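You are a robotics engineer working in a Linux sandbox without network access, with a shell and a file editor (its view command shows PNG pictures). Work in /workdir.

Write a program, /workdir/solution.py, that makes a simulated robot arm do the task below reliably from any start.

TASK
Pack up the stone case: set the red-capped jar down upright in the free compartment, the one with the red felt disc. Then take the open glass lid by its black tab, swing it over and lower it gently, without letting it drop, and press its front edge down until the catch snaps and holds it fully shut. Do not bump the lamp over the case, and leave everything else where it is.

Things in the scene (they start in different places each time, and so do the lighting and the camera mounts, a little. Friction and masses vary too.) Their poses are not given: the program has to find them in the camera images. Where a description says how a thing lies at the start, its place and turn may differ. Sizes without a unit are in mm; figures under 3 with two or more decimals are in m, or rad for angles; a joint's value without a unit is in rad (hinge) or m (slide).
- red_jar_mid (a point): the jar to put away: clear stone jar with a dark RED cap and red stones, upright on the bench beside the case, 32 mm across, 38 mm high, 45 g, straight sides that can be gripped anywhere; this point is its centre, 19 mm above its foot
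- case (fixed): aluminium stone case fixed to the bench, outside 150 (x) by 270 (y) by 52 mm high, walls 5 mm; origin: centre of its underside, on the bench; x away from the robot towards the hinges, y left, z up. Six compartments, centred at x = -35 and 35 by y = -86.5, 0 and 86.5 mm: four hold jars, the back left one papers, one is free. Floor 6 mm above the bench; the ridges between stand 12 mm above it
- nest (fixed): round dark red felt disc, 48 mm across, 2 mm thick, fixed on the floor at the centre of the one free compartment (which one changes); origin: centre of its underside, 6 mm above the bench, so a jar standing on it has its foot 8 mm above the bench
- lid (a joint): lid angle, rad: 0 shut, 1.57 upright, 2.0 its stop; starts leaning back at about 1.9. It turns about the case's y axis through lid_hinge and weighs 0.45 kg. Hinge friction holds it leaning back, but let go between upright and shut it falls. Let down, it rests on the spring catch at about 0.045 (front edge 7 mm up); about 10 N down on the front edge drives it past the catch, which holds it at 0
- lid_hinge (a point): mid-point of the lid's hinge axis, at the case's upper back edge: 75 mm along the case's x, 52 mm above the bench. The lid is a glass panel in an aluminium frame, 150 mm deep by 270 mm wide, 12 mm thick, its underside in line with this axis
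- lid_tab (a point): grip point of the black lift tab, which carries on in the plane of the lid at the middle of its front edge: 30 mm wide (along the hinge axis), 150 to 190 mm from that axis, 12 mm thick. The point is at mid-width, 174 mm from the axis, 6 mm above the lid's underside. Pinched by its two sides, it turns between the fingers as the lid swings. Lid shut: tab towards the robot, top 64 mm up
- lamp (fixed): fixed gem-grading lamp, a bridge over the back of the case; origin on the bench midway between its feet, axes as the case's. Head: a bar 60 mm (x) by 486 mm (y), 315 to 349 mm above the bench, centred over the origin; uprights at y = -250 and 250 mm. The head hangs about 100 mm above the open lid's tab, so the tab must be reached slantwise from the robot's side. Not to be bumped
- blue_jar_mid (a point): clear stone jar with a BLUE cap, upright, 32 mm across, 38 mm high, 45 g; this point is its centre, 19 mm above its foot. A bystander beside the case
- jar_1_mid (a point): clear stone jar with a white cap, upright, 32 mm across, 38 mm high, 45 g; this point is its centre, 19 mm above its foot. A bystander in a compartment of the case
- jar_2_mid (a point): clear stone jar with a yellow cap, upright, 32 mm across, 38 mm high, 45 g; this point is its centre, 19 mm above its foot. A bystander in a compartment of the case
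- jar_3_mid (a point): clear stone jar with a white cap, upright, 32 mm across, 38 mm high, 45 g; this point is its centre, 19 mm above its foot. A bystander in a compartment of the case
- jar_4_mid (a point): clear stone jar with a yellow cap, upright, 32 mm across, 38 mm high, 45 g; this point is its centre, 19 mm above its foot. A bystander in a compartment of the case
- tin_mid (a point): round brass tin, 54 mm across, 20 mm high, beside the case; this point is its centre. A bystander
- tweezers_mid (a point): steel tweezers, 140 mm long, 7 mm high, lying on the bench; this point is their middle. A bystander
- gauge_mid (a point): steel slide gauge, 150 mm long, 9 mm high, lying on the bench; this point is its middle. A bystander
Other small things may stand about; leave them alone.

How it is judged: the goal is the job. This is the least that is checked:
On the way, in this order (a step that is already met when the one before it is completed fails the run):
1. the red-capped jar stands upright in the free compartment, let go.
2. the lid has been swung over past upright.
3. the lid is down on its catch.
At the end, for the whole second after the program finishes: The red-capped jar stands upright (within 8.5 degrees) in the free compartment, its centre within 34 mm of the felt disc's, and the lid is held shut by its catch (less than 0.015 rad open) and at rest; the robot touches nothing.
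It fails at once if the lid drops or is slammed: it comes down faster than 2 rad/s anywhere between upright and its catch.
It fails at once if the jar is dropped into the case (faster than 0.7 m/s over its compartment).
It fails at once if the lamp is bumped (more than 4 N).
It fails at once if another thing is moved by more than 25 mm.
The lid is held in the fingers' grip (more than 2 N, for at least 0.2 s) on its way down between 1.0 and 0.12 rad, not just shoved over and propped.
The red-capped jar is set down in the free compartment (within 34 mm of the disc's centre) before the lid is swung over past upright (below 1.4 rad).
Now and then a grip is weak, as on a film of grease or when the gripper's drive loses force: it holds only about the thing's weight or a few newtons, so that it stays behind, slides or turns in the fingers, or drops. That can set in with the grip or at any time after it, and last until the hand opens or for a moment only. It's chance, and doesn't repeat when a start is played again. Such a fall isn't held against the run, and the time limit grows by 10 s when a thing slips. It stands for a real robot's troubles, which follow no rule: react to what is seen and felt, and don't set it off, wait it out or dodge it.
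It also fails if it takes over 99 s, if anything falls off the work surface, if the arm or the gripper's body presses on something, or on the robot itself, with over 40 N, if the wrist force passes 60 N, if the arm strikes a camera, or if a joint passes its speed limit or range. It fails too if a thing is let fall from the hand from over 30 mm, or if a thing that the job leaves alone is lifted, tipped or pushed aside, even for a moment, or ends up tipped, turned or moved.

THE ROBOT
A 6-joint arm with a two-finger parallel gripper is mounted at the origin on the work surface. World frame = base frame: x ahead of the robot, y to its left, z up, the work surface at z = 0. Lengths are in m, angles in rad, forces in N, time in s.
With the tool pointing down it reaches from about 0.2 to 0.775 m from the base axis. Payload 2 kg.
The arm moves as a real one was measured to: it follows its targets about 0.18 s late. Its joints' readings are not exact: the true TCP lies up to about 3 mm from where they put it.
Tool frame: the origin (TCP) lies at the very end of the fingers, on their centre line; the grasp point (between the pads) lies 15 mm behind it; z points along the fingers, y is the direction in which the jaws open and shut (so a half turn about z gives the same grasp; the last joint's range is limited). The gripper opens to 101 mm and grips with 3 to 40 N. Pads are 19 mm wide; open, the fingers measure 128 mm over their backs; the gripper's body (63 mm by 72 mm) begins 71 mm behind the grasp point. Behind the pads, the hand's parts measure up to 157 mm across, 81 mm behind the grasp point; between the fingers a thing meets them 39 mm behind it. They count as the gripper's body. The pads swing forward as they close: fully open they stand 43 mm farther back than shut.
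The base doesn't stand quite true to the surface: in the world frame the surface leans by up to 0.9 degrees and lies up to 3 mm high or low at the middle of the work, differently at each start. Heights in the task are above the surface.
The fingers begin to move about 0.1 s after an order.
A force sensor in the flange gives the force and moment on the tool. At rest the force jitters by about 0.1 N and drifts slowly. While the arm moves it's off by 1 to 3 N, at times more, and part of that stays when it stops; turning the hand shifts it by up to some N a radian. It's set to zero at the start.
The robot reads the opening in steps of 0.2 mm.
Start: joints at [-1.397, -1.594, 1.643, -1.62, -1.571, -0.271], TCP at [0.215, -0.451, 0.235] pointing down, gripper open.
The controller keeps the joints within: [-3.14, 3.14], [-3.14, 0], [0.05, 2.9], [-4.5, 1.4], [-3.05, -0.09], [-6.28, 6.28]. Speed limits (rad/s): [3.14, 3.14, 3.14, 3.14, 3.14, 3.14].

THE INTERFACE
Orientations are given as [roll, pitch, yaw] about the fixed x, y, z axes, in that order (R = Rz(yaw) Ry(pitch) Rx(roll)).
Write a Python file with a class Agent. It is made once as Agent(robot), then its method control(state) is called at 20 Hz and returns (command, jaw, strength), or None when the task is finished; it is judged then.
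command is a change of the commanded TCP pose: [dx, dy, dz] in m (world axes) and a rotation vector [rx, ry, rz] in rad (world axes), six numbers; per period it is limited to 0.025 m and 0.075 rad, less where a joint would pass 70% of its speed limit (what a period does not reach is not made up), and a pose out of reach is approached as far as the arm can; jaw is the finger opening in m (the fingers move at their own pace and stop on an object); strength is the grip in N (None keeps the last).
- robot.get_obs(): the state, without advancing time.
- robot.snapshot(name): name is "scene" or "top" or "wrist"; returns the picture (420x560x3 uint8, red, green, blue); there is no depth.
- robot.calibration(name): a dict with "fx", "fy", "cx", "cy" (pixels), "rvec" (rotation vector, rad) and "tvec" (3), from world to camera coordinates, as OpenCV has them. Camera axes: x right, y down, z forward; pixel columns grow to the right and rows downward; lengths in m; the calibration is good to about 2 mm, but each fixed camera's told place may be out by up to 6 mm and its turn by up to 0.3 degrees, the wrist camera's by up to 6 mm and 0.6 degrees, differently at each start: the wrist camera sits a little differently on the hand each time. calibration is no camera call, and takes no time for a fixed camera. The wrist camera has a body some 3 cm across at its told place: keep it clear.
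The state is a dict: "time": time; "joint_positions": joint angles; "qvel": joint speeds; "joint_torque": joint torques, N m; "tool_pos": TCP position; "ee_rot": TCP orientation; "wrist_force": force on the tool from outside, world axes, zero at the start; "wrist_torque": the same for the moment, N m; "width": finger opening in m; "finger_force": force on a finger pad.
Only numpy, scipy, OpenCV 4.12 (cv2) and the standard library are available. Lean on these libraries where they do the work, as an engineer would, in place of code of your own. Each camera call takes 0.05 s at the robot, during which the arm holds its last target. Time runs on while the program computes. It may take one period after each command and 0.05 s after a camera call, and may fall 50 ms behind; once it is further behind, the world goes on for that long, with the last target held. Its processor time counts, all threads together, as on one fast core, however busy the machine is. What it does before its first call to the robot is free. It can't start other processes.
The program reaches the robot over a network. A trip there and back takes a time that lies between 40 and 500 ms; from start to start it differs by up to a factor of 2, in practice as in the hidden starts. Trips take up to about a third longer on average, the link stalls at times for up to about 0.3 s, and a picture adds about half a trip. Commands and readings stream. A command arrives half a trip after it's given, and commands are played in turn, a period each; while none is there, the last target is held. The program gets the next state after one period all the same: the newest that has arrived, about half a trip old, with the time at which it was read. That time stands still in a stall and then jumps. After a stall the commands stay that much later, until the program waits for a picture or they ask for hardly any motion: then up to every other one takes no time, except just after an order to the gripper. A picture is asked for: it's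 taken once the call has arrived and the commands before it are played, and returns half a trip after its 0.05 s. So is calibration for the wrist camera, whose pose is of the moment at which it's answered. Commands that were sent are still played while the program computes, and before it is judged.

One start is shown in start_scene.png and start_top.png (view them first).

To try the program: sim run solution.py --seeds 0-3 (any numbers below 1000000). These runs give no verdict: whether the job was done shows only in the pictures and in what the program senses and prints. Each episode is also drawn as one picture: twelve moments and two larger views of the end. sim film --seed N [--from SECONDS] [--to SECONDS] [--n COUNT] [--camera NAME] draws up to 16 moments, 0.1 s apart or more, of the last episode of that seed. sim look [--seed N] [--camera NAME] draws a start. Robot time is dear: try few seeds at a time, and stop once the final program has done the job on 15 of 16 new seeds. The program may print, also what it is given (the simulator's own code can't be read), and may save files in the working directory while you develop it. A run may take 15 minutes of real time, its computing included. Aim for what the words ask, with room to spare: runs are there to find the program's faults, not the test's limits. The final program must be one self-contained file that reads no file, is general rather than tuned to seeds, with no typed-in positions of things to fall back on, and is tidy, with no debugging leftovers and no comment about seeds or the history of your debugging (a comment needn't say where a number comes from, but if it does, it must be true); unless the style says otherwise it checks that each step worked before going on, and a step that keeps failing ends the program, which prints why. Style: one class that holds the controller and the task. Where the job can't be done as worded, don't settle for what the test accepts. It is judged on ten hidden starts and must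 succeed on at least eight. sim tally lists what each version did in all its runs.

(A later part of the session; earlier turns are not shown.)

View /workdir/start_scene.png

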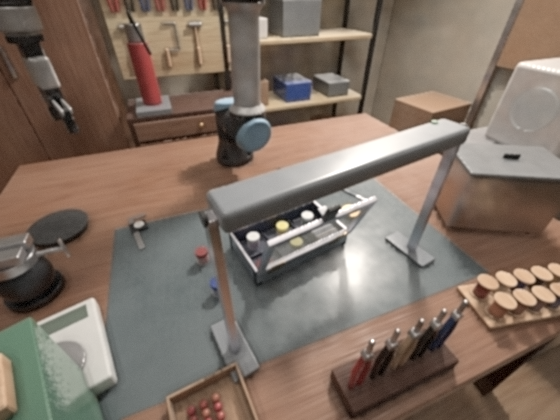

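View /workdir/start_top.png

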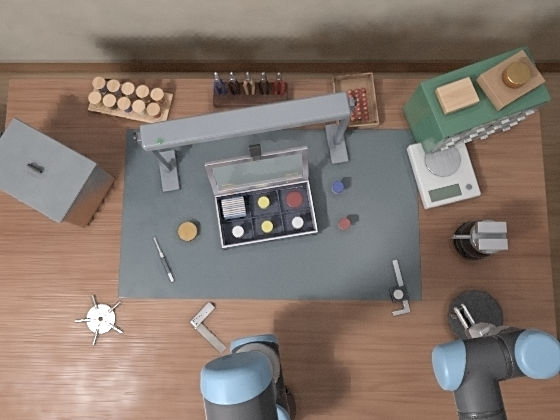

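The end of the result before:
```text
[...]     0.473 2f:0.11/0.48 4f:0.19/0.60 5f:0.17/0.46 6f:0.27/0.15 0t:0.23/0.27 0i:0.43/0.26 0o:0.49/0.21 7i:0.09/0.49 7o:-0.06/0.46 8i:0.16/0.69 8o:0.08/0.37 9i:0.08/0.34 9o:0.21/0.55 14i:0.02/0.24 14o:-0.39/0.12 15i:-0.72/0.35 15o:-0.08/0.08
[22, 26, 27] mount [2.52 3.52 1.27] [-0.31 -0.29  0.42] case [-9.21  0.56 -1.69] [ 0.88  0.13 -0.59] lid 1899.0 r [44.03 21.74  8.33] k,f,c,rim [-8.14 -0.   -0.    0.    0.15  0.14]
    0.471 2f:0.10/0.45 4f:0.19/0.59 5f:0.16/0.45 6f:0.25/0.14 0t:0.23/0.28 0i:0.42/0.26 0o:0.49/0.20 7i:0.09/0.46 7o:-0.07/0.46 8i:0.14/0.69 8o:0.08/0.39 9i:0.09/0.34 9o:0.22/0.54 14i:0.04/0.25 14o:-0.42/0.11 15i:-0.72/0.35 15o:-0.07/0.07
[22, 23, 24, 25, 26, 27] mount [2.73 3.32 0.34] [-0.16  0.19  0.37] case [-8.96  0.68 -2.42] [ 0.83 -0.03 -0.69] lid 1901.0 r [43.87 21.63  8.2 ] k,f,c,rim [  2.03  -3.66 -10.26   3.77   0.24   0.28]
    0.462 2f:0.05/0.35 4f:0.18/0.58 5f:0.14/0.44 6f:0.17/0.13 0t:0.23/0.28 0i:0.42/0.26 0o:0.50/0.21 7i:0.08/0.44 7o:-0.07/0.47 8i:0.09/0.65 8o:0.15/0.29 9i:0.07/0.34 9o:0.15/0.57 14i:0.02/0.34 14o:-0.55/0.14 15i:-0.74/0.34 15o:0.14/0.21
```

```bash
cd /workdir; cat > solution.py <<'E'
"""Put the red-capped jar into the stone case, lower the lid and latch it."""
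import cv2
import numpy as np
from scipy.optimize import least_squares
from scipy.spatial.transform import Rotation

PERIOD = 0.05

CELLS = [(x, y) for x in (-0.035, 0.035) for y in (-0.0865, 0.0, 0.0865)]
PAPERS = CELLS[-1]
HALF_X, HALF_Y, WALL, RIM_Z = 0.075, 0.135, 0.005, 0.052
FELT_Z, FELT_RADIUS = 0.008, 0.024
JAR_RADIUS, JAR_HEIGHT = 0.016, 0.038
LID_DEPTH, LID_THICK, TAB_END, TAB_WIDTH = 0.150, 0.012, 0.190, 0.030
LID_ON_CATCH = 0.045

JAR_LEAN = np.radians(8)
JAR_TIPS = 0.013
JAR_GRIP, TAB_GRIP = 15.0, 20.0
TAB_RADIUS, TAB_DEPTH = 0.176, 0.014

MOUNT, TOP, CASE, LID = slice(0, 6), slice(6, 12), slice(12, 18), 18
SPREAD = np.array([0.0035] * 3 + [0.006] * 3 + [0.0035] * 3 + [0.003] * 3
                  + [0.02, 0.02, 0.003, 0.006, 0.006, 0.05, 0.3])


class Agent:
    def __init__(self, robot):
        self.robot = robot
        self.state = robot.get_obs()
        self.goal = self.tool()
        self.jaw, self.strength = 0.05, JAR_GRIP
        self.rough_case = np.eye(4)
        self.model = np.zeros(len(SPREAD))
        self.matches = []
        self.steps = self.task()

    def control(self, state):
        self.state = state
        try:
            command = next(self.steps, None)
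        except RuntimeError as reason:
            print("Giving up:", reason)
            return None
        return None if command is None else (command, self.jaw, self.strength)

    # ---- task

    def task(self):
        jar = yield from self.survey()
        yield from self.stow_jar(jar)
        yield from self.close_lid()

    def survey(self):
        yield self.hold()
        top = self.look("top")
        self.rough_case = self.find_case(top)
        self.nest = self.find_nest(top)
        jar = self.find_jar(top)
        yield from self.set_jaw(0.05)
        pads = self.look("wrist")
        self.jaw = 0.1
        side = np.sign(jar[1])
        views = []
        for place, pitch, turn in (((-0.05, -0.07, 0.2), 0.0, 0.35), ((-0.05, 0.07, 0.2), 0.0, -0.35),
                                   ((-0.07, 0.04 * side, 0.16), 0.4, 0.0)):
            yield from self.move(self.hand(place, pitch, turn))
            views.append(self.look("wrist"))
        parts = [(pads, "pads", 25), (top, "rim", 8)] + [(view, "rim", 28) for view in views]
        self.register(parts)
        self.measure_lid(top, 1.6, 2.05)
        self.note("jar", jar, self.nest)
        return jar

    def stow_jar(self, jar):
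        self.jaw = 0.056
        yield from self.move(self.hand((*jar, 0.085), JAR_LEAN))
        jar = self.locate_cap(self.look("wrist"), jar, 0.0)
        yield from self.move(self.jar_hand(jar, 0.045), settle=False)
        yield from self.move(self.jar_hand(jar, 0.0), speed=0.08)
        yield from self.set_jaw(0.0, JAR_GRIP)
        self.note("gripped")
        yield from self.move(self.jar_hand(jar, RIM_Z + 0.016), speed=0.12, settle=False)
        yield from self.move(self.jar_hand(self.nest, RIM_Z + 0.016), speed=0.2, settle=False)
        yield from self.move(self.jar_hand(self.nest, FELT_Z + 0.005), speed=0.08)
        self.look("wrist")
        self.note("lowering")
        yield from self.creep(self.jar_hand(self.nest, FELT_Z - 0.005), 0.005, 2.5)
        self.note("landed")
        yield from self.set_jaw(0.044)
        yield from self.move(self.jar_hand(self.nest, 0.07), speed=0.12, settle=False)
        yield from self.move(self.hand((self.nest[0] - 0.02, self.nest[1], 0.12), 0.4))
        self.locate_cap(self.look("wrist"), self.nest, FELT_Z)

    def close_lid(self):
        angle = self.model[LID]
        self.jaw = 0.06
        yield from self.move(self.hand((0.0, 0.0, 0.22), 0.7), settle=False)
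        yield from self.move(self.tab_hand(angle, 0.06))
        self.register([(self.look("wrist"), "tab", 14)])
        angle = self.model[LID]
        yield from self.move(self.tab_hand(angle, 0.04), settle=False)
        yield from self.move(self.tab_hand(angle), speed=0.06)
        self.note("at tab")
        yield from self.set_jaw(0.0, TAB_GRIP)
        self.look("wrist")
        self.note("swing")
        yield from self.follow(self.tab_hand(angle + s * (0.11 - angle)) for s in self.ramp(5.0))
        yield from self.settle()
        self.look("wrist")
        self.note("land")
        yield from self.creep(self.tab_hand(0.0), 0.005, 4.5)
        self.note("landed")
        yield from self.set_jaw(0.05)
        yield from self.move(self.hand((-0.1, 0, 0.095), 0.15), settle=False)
        yield from self.move(self.hand((-0.1, 0, 0.095), 0.3))
        self.measure_lid(self.look("wrist"), -0.03, 0.12)
        self.jaw = 0.0
        x = HALF_X - LID_DEPTH + 0.002
        yield from self.move(self.hand((x, 0, 0.09), 0.0), settle=False)
        yield from self.move(self.hand((x, 0, 0.075), 0.0), speed=0.05)
        self.note("press")
        yield from self.creep(self.hand((x, 0, 0.058), 0.0), 0.002, 20.0)
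        self.note("pressed")
        yield from self.move(self.hand((x, 0, 0.09), 0.0), settle=False)
        self.jaw = 0.05
        yield from self.move(self.hand((-0.1, 0, 0.095), 0.3))
        self.measure_lid(self.look("wrist"), -0.03, 0.12)

    def note(self, *words):
        pass

    # ---- poses

    @staticmethod
    def pose(place=(0, 0, 0), turn=(0, 0, 0)):
        matrix = np.eye(4)
        matrix[:3, :3] = cv2.Rodrigues(np.array(turn, float))[0]
        matrix[:3, 3] = place
        return matrix

    @staticmethod
    def apply(matrix, points):
        return np.asarray(points) @ matrix[:3, :3].T + matrix[:3, 3]

    @staticmethod
    def difference(start, end):
        turn = Rotation.from_matrix(end[:3, :3] @ start[:3, :3].T)
        return np.r_[end[:3, 3] - start[:3, 3], turn.as_rotvec()]

    @staticmethod
    def pad_retreat(width):
        link, offset = 0.055, 0.0034
        return np.sqrt(link ** 2 - offset ** 2) - np.sqrt(link ** 2 - (width / 2 + offset) ** 2)

    def tool(self):
        return self.pose(self.state["tool_pos"], Rotation.from_euler("xyz", self.state["ee_rot"]).as_rotvec())

    def case(self):
        return self.rough_case @ self.pose(*self.model[CASE].reshape(2, 3))

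    def hinge(self, angle):
        return self.pose((HALF_X, 0, RIM_Z), (0, angle, 0))

    def hand(self, place, pitch, turn=0.0, depth=0.0):
        return (self.case() @ self.pose(place, (0, 0, turn)) @ self.pose(turn=(0, np.pi - pitch, 0))
                @ self.pose((0, 0, depth)))

    def jar_hand(self, place, foot):
        depth = 0.012
        return self.hand((*place, foot + JAR_TIPS + depth), JAR_LEAN, 0.0, depth + self.pad_retreat(2 * JAR_RADIUS))

    def tab_hand(self, angle, back=0.0):
        point = self.apply(self.hinge(angle), (-TAB_RADIUS, 0, LID_THICK / 2))
        pitch = np.radians(8 + 24 * angle)
        return self.hand(point, pitch, 0.0, TAB_DEPTH + self.pad_retreat(TAB_WIDTH) - back)

    # ---- motion

    @staticmethod
    def hold():
        return np.zeros(6)

    @staticmethod
    def ramp(duration):
        count = int(np.ceil(duration / PERIOD))
        return 0.5 - 0.5 * np.cos(np.pi * np.arange(1, count + 1) / count)

    def follow(self, poses, stop=None):
        for pose in poses:
            if stop and stop():
                return True
            command, self.goal = self.difference(self.goal, pose), pose
            yield command
        return False

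    def line(self, target, shares):
        start, change = self.goal, self.difference(self.goal, target)
        for share in shares:
            pose = self.pose(turn=share * change[3:]) @ start
            pose[:3, 3] = start[:3, 3] + share * change[:3]
            yield pose

    def move(self, target, speed=0.35, settle=True):
        change = self.difference(self.goal, target)
        duration = np.pi / 2 * max(np.linalg.norm(change[:3]) / speed, np.linalg.norm(change[3:]) / 1.1, 0.3)
        yield from self.follow(self.line(target, self.ramp(duration)))
        if settle:
            yield from self.settle()

    def wait(self, seconds):
        end = self.state["time"] + seconds
        while self.state["time"] < end:
            yield self.hold()

    def catch_up(self):
        self.robot.calibration("wrist")
        self.state = self.robot.get_obs()

    def settle(self):
        self.catch_up()
        yield from self.wait(0.25)
        end = self.state["time"] + 0.6
        while np.abs(self.state["qvel"]).max() > 0.012 and self.state["time"] < end:
            yield self.hold()

    def set_jaw(self, width, strength=None):
        self.jaw, self.strength = width, strength or self.strength
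        yield self.hold()
        self.catch_up()
        yield from self.wait(0.2)
        for _ in range(15):
            before = self.state["width"]
            yield from self.wait(0.1)
            if abs(self.state["width"] - before) < 0.0003:
                break

    def creep(self, target, speed, limit):
        zero = self.state["wrist_force"][2]
        count = int(np.linalg.norm(self.difference(self.goal, target)[:3]) / speed / PERIOD) + 1
        shares = np.r_[np.linspace(0, 1, count + 1)[1:], np.ones(12)]
        touched = yield from self.follow(self.line(target, shares), lambda: self.state["wrist_force"][2] - zero > limit)
        if touched:
            yield from self.follow([self.tool()])
        return touched

    # ---- vision

    def look(self, camera):
        image = self.robot.snapshot(camera).astype(np.float32)
        self.state = self.robot.get_obs()
        if camera == "wrist":
            if not hasattr(self, "wrist_lens"):
                self.wrist_lens = self.robot.calibration(camera)
                self.mount = self.pose(self.wrist_lens["tvec"], self.wrist_lens["rvec"]) @ self.tool()
            lens, told = self.wrist_lens, self.mount @ np.linalg.inv(self.tool())
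        else:
            lens = self.robot.calibration(camera)
            told = self.pose(lens["tvec"], lens["rvec"])
        red, green, blue = cv2.split(cv2.GaussianBlur(image, (0, 0), 0.8))
        view = {"lens": np.array([[lens["fx"], 0, lens["cx"]], [0, lens["fy"], lens["cy"]], [0, 0, 1]]),
                "told": told, "error": MOUNT if camera == "wrist" else TOP, "tool": self.tool(),
                "width": self.state["width"], "image": image,
                "light": np.log((red + green + blue) / 3 + 25),
                "red": (red - green - 2 * np.abs(green - blue)) / (red + 20)}
        view["slope"] = self.slope(view["light"])
        return view

    @staticmethod
    def slope(image):
        return np.dstack([cv2.Sobel(image, -1, 1, 0), cv2.Sobel(image, -1, 0, 1)]) / 8

    def camera(self, view, part="rim", model=None):
        model = self.model if model is None else model
        camera = self.pose(*model[view["error"]].reshape(2, 3)) @ view["told"]
        if part == "pads":
            return camera @ view["tool"]
        camera = camera @ self.rough_case @ self.pose(*model[CASE].reshape(2, 3))
        return camera @ self.hinge(model[LID]) if part == "tab" else camera

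    def project(self, view, camera, points):
        rays = self.apply(camera, points) @ view["lens"].T
        return rays[..., :2] / rays[..., 2:]

    def plan(self, view, channel, centre, half, step):
        count = np.round(np.array(half) / step).astype(int)
        x, y = np.mgrid[-count[0]:count[0] + 1, -count[1]:count[1] + 1] * step
        points = np.dstack([x, y, 0 * x]) + centre
        pixels = self.project(view, self.camera(view), points).astype(np.float32)
        return cv2.remap(view[channel], pixels, None, cv2.INTER_LINEAR), points

    def find_case(self, top):
        step, half = 0.003, (45, 55)
        light, points = self.plan(top, "light", (0.5, 0, 0.046), (0.35, 0.5), step)
        grid_x, grid_y = np.mgrid[-half[0]:half[0] + 1, -half[1]:half[1] + 1] * step
        best = (0.0, None)
        for yaw in np.radians(np.arange(-40, 41, 2)):
            x = np.cos(yaw) * grid_x + np.sin(yaw) * grid_y
            y = np.cos(yaw) * grid_y - np.sin(yaw) * grid_x
            pattern = np.full(x.shape, 0.6, np.float32)
            pattern[(abs(x) < HALF_X) & (abs(y) < HALF_Y)] = 0.9
            pattern[(abs(x) < HALF_X - WALL) & (abs(y) < HALF_Y - WALL)] = 0.0
            for cell in CELLS:
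                pattern[np.hypot(x - cell[0], y - cell[1]) < JAR_RADIUS] = 0.9
            pattern[(abs(x - PAPERS[0]) < 0.025) & (abs(y - PAPERS[1]) < 0.028)] = 0.8
            _, score, _, (column, row) = cv2.minMaxLoc(cv2.matchTemplate(light, pattern, cv2.TM_CCOEFF_NORMED))
            if score > best[0]:
                best = (score, self.pose(points[row + half[0], column + half[1]] * (1, 1, 0), (0, 0, yaw)))
        self.note("case", best[0], best[1][:2, 3], np.arcsin(best[1][1, 0]))
        if best[0] < 0.45:
            raise RuntimeError("the case is not to be seen")
        return best[1]

    def find_nest(self, top):
        redness = [self.plan(top, "red", (*cell, FELT_Z), (0.012, 0.012), 0.003)[0].mean() for cell in CELLS]
        if max(redness) < 0.1:
            raise RuntimeError("no compartment shows the red felt disc")
        return np.array(CELLS[np.argmax(redness)])

    def find_jar(self, top):
        red, points = self.plan(top, "red", (-0.06, 0, JAR_HEIGHT), (0.2, 0.36), 0.002)
        red[(abs(points[..., 0]) < HALF_X) & (abs(points[..., 1]) < HALF_Y)] = 0
        _, peak, _, (column, row) = cv2.minMaxLoc(cv2.GaussianBlur(np.maximum(red, 0), (0, 0), 4))
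        if peak < 0.1:
            raise RuntimeError("the red-capped jar is not to be seen")
        return points[row, column, :2]

    def locate_cap(self, view, near, foot):
        red, points = self.plan(view, "red", (*near, foot + JAR_HEIGHT), (0.04, 0.04), 0.0005)
        mask = (red > 0.5 * np.percentile(red, 95)).astype(np.uint8)
        outline = max(cv2.findContours(mask, cv2.RETR_EXTERNAL, cv2.CHAIN_APPROX_NONE)[0], key=cv2.contourArea)[:, 0]
        outline = points[outline[:, 1], outline[:, 0], :2]
        away = near - np.linalg.inv(self.camera(view))[:2, 3]
        reach = outline @ away / np.linalg.norm(away)
        arc = outline[reach > reach.max() - 0.8 * JAR_RADIUS]
        fit = least_squares(lambda c: np.linalg.norm(arc - c[:2], axis=1) - c[2], [*near, JAR_RADIUS])
        self.note("cap", fit.x * 1e3, (fit.x[:2] - near) * 1e3, fit.fun.std() * 1e3)
        return fit.x[:2]

    @staticmethod
    def edge(start, end, brighter, count):
        points = np.linspace(start, end, count)
        return np.stack([points, points + np.subtract(end, start) * 0.01, points + np.multiply(brighter, 0.001)])

    def outline(self, view, part, model=None):
        edges = []
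        if part == "rim":
            for inset, sign in ((WALL, 1), (0.0, -1)):
                x, y = HALF_X - inset, HALF_Y - inset
                for s in (-1, 1):
                    edges.append(self.edge((s * x, -0.12, RIM_Z), (s * x, 0.12, RIM_Z), (s * sign, 0, 0), 25))
                    edges.append(self.edge((-0.06, s * y, RIM_Z), (0.06, s * y, RIM_Z), (0, s * sign, 0), 15))
        elif part == "pads":
            y, z = view["width"] / 2, -self.pad_retreat(view["width"])
            for s in (-1, 1):
                edges.append(self.edge((0.0095, s * (y + 0.004), z), (0.0095, s * (y + 0.009), z), (0, 0, 1), 10))
                edges.append(self.edge((0.008, s * y, z), (-0.008, s * y, z), (0, -s, 0), 10))
        else:
            eye = np.linalg.inv(self.camera(view, part, model))[:3, 3]
            near, far = (LID_THICK, 0.0) if eye[2] > 0 else (0.0, LID_THICK)
            z = far if eye[0] < -TAB_END else near
            edges.append(self.edge((-TAB_END, -0.012, z), (-TAB_END, 0.012, z), (-1, 0, 0), 14))
            for s in (-1, 1):
                y, z = s * TAB_WIDTH / 2, far if s * eye[1] > TAB_WIDTH / 2 else near
                edges.append(self.edge((0.003 - TAB_END, y, z), (0.026 - TAB_END, y, z), (0, s, 0), 8))
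        return np.concatenate(edges, axis=1)

    def trace(self, view, part, model=None):
        outline = self.outline(view, part, model)
        pixels, along, brighter = self.project(view, self.camera(view, part, model), outline)
        normals = (along - pixels)[:, ::-1] * (1, -1)
        normals *= (np.sign(np.sum(normals * (brighter - pixels), 1)) / np.linalg.norm(normals, axis=1))[:, None]
        return outline[0], pixels, normals

    @staticmethod
    def contrast(view, pixels, normals):
        return np.sum(cv2.remap(view["slope"], pixels.astype(np.float32), None, cv2.INTER_LINEAR) * normals, -1)

    def match(self, view, part, search):
        points, pixels, normals = self.trace(view, part)
        if part == "rim" and view["error"] == MOUNT:
            clear = pixels[:, 1] < 260
            points, pixels, normals = points[clear], pixels[clear], normals[clear]
        shifts = np.mgrid[-search:search + 1, -search:search + 1].reshape(2, -1).T
        scores = np.clip(self.contrast(view, pixels + shifts[:, None], normals), -0.15, 0.15).mean(1)
        pixels = pixels + shifts[scores.argmax()]
        offsets = np.linspace(-1, 1, 41) * (4.0 if search else 2.0)
        profile = self.contrast(view, pixels[:, None] + offsets[:, None] * normals[:, None], normals[:, None])
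        best, height = profile.argmax(1), profile.max(1)
        found = (best > 0) & (best < len(offsets) - 1) & (height > 0.03)
        weights = np.maximum(profile - 0.6 * height[:, None], 0) * (abs(offsets - offsets[best, None]) < 1.5)
        pixels = pixels + (weights @ offsets / (weights.sum(1) + 1e-9))[:, None] * normals
        self.note("match", part, shifts[scores.argmax()], scores.max(), found.mean())
        return view, part, points[found], pixels[found], normals[found]

    def register(self, parts):
        prior = np.zeros(len(SPREAD))
        prior[LID] = self.model[LID]

        def errors(model):
            misses = [np.sum((self.project(view, self.camera(view, part, model), points) - pixels) * normals, 1)
                      / (2.0 if part == "rim" else 1.0) for view, part, points, pixels, normals in matches]
            return np.concatenate(misses + [(model - prior) / SPREAD])

        for first in (True, False):
            matches = self.matches + [self.match(view, part, search if first else 0) for view, part, search in parts]
            self.model = least_squares(errors, self.model, loss="soft_l1", x_scale=SPREAD, ftol=1e-4).x
        self.matches = matches
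        self.note("model", self.model * 1e3, errors(self.model).std())

    def measure_lid(self, view, low, high):
        def score(angle):
            model = self.model.copy()
            model[LID] = angle
            _, pixels, normals = self.trace(view, "tab", model)
            return np.clip(self.contrast(view, pixels[None], normals), -0.3, 0.3).mean()

        self.model[LID] = max(np.arange(low, high, 0.003), key=score)
        self.note("lid", self.model[LID], score(self.model[LID]))
        if view["error"] == TOP:
            self.matches.append(self.match(view, "tab", 2))
E
cat > wrap.py <<'E'

import pickle as _pk, time as _tm
np.set_printoptions(precision=3,suppress=True,linewidth=170)
_A=Agent
class Agent(_A):
    def __init__(s,r):
        s._log=[];s._pics=[];s._notes=[];s._id='%d'%(_tm.time()*1000%1e9)
        super().__init__(r)
    def note(s,*w):
        s._notes.append((s.state['time'],w[0]))
        if w[0]!='match' or w[1]=='tab': print('%.1f'%s.state['time'],*[round(float(x),3) if isinstance(x,(float,np.floating)) else x for x in w])
    def look(s,c):
        v=super().look(c); s._pics.append((s.state['time'],c,s.robot_last,{k:v[k] for k in('lens','told','error','tool','width')},s.model.copy(),s.rough_case)); return v
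    @property
    def robot(s): return s
    @robot.setter
    def robot(s,r): s._r=r
    def snapshot(s,c): s.robot_last=s._r.snapshot(c); return s.robot_last
    def calibration(s,c): return s._r.calibration(c)
    def get_obs(s): return s._r.get_obs()
    def control(s,st):
        try: o=super().control(st)
        except Exception:
            import traceback; print(traceback.format_exc()); o=None
        C=np.linalg.inv(s.case())
        s._log.append(np.r_[st['time'],s.apply(C,st['tool_pos']),s.apply(C,s.goal[:3,3]),C[:3,:3]@st['wrist_force'],st['width'],st['finger_force'],st['joint_positions']])
        if o is None:
            print('log',s._id); _pk.dump((np.array(s._log),s._pics,s._notes),open('d/r_%s.pkl'%s._id,'wb'))
        return o
E
cat > plot.py <<'E'
import sys,pickle,glob,numpy as np,cv2
f='d/r_%s.pkl'%sys.argv[1] if len(sys.argv)>1 and sys.argv[1]!='-' else sorted(glob.glob('d/r_*'))[-1]
L,P,N=pickle.load(open(f,'rb'))
t0,t1=(float(sys.argv[2]),float(sys.argv[3])) if len(sys.argv)>2 else (0,L[-1,0])
L=L[(L[:,0]>=t0)&(L[:,0]<=t1)]
W=1700;rows=[]
for name,Y in(('force xyz',L[:,7:10]),('z,goal z mm',L[:,[3,6]]*1e3),('width mm, finger N',np.c_[L[:,10]*1e3,L[:,11]])):
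    im=np.full((300,W,3),255,'u1');lo,hi=Y.min()-1,Y.max()+1
    X=lambda t:(50+(t-t0)/(t1-t0)*(W-60));y=lambda v:290-(v-lo)/(hi-lo)*280
    for v in np.linspace(lo,hi,7): cv2.line(im,(50,int(y(v))),(W,int(y(v))),(220,)*3);cv2.putText(im,'%.0f'%v,(2,int(y(v))+4),0,.45,(0,0,0))
    for t in np.arange(np.ceil(t0),t1,2): cv2.putText(im,'%.0f'%t,(int(X(t)),298),0,.4,(0,0,0))
    for t,w in N:
        if w not in('match','model'): cv2.line(im,(int(X(t)),0),(int(X(t)),300),(200,200,150));cv2.putText(im,str(w),(int(X(t)),30),0,.4,(0,0,0))
    for k in range(Y.shape[1]): cv2.polylines(im,[np.c_[X(L[:,0]),y(Y[:,k])].astype('i')],0,[(0,0,255),(0,160,0),(255,0,0)][k])
    cv2.putText(im,name,(60,12),0,.5,(0,0,0));rows.append(im)
cv2.imwrite('plot.png',np.vstack(rows))
ims=[]
for t,c,im,*_ in P:
    if t0<=t<=t1: im=im[:,:,::-1].copy();cv2.putText(im,'%.1f'%t,(5,20),0,.7,(0,255,255),2);ims.append(im)
while len(ims)%4 or not ims: ims.append(np.zeros((420,560,3),'u1'))
cv2.imwrite('views.png',np.vstack([np.hstack(ims[i:i+4]) for i in range(0,len(ims),4)]))
E
cat solution.py wrap.py > dev.py; sim run dev.py --seeds 1; python3 plot.py
```

View /workdir/plot.png

View /workdir/views.png

```text
seed 1: ran (46.2 s, 0.23 s of it while the program computed)
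  peaks (forces smoothed over 0.04 s; joint_speed as a share of its limit): {'wrist_N': 37.1, 'joint_speed': 0.57}
  printed:
    0.2 case 0.671 [0.53  0.075] -0.314
    7.6 model [ -2.938   1.906   0.482  -7.851  -7.64   -3.838  -2.661   1.323   1.717  -1.661  -3.176  -0.246   5.654  -6.238   1.083   0.873 -22.888  12.813   0.   ] 0.41
    7.6 lid 1.897 0.217
    7.6 match tab [ 0 -1] 0.143 1.0
    7.6 jar [-0.04   0.214] [0.035 0.   ]
    9.2 cap [-35.608 214.069  14.919] [4.392 0.069] 0.165
    11.4 gripped
    15.8 lowering
    17.5 landed
    20.0 cap [35.805  1.971 15.497] [0.805 1.971] 0.285
    21.7 match tab [  0 -14] 0.102 0.733
    21.7 match tab [0 0] 0.106 0.733
    21.7 model [  -1.737    0.142   -1.688  -16.198  -11.689   -6.978   -3.081    2.686    3.854   -0.562   -2.959   -0.521    2.998   -5.875   -2.835    3.18    22.445   11.597
     1869.068] 0.714
    23.6 at tab
    24.4 swing
    30.0 land
    34.5 landed
    36.8 lid 0.072 0.06
    38.1 press
    43.1 pressed
    44.9 lid 0.027 0.05
    log 215649759
seed 1 drawn, picture: /workdir/pics/film_4_1.png
1 run
```

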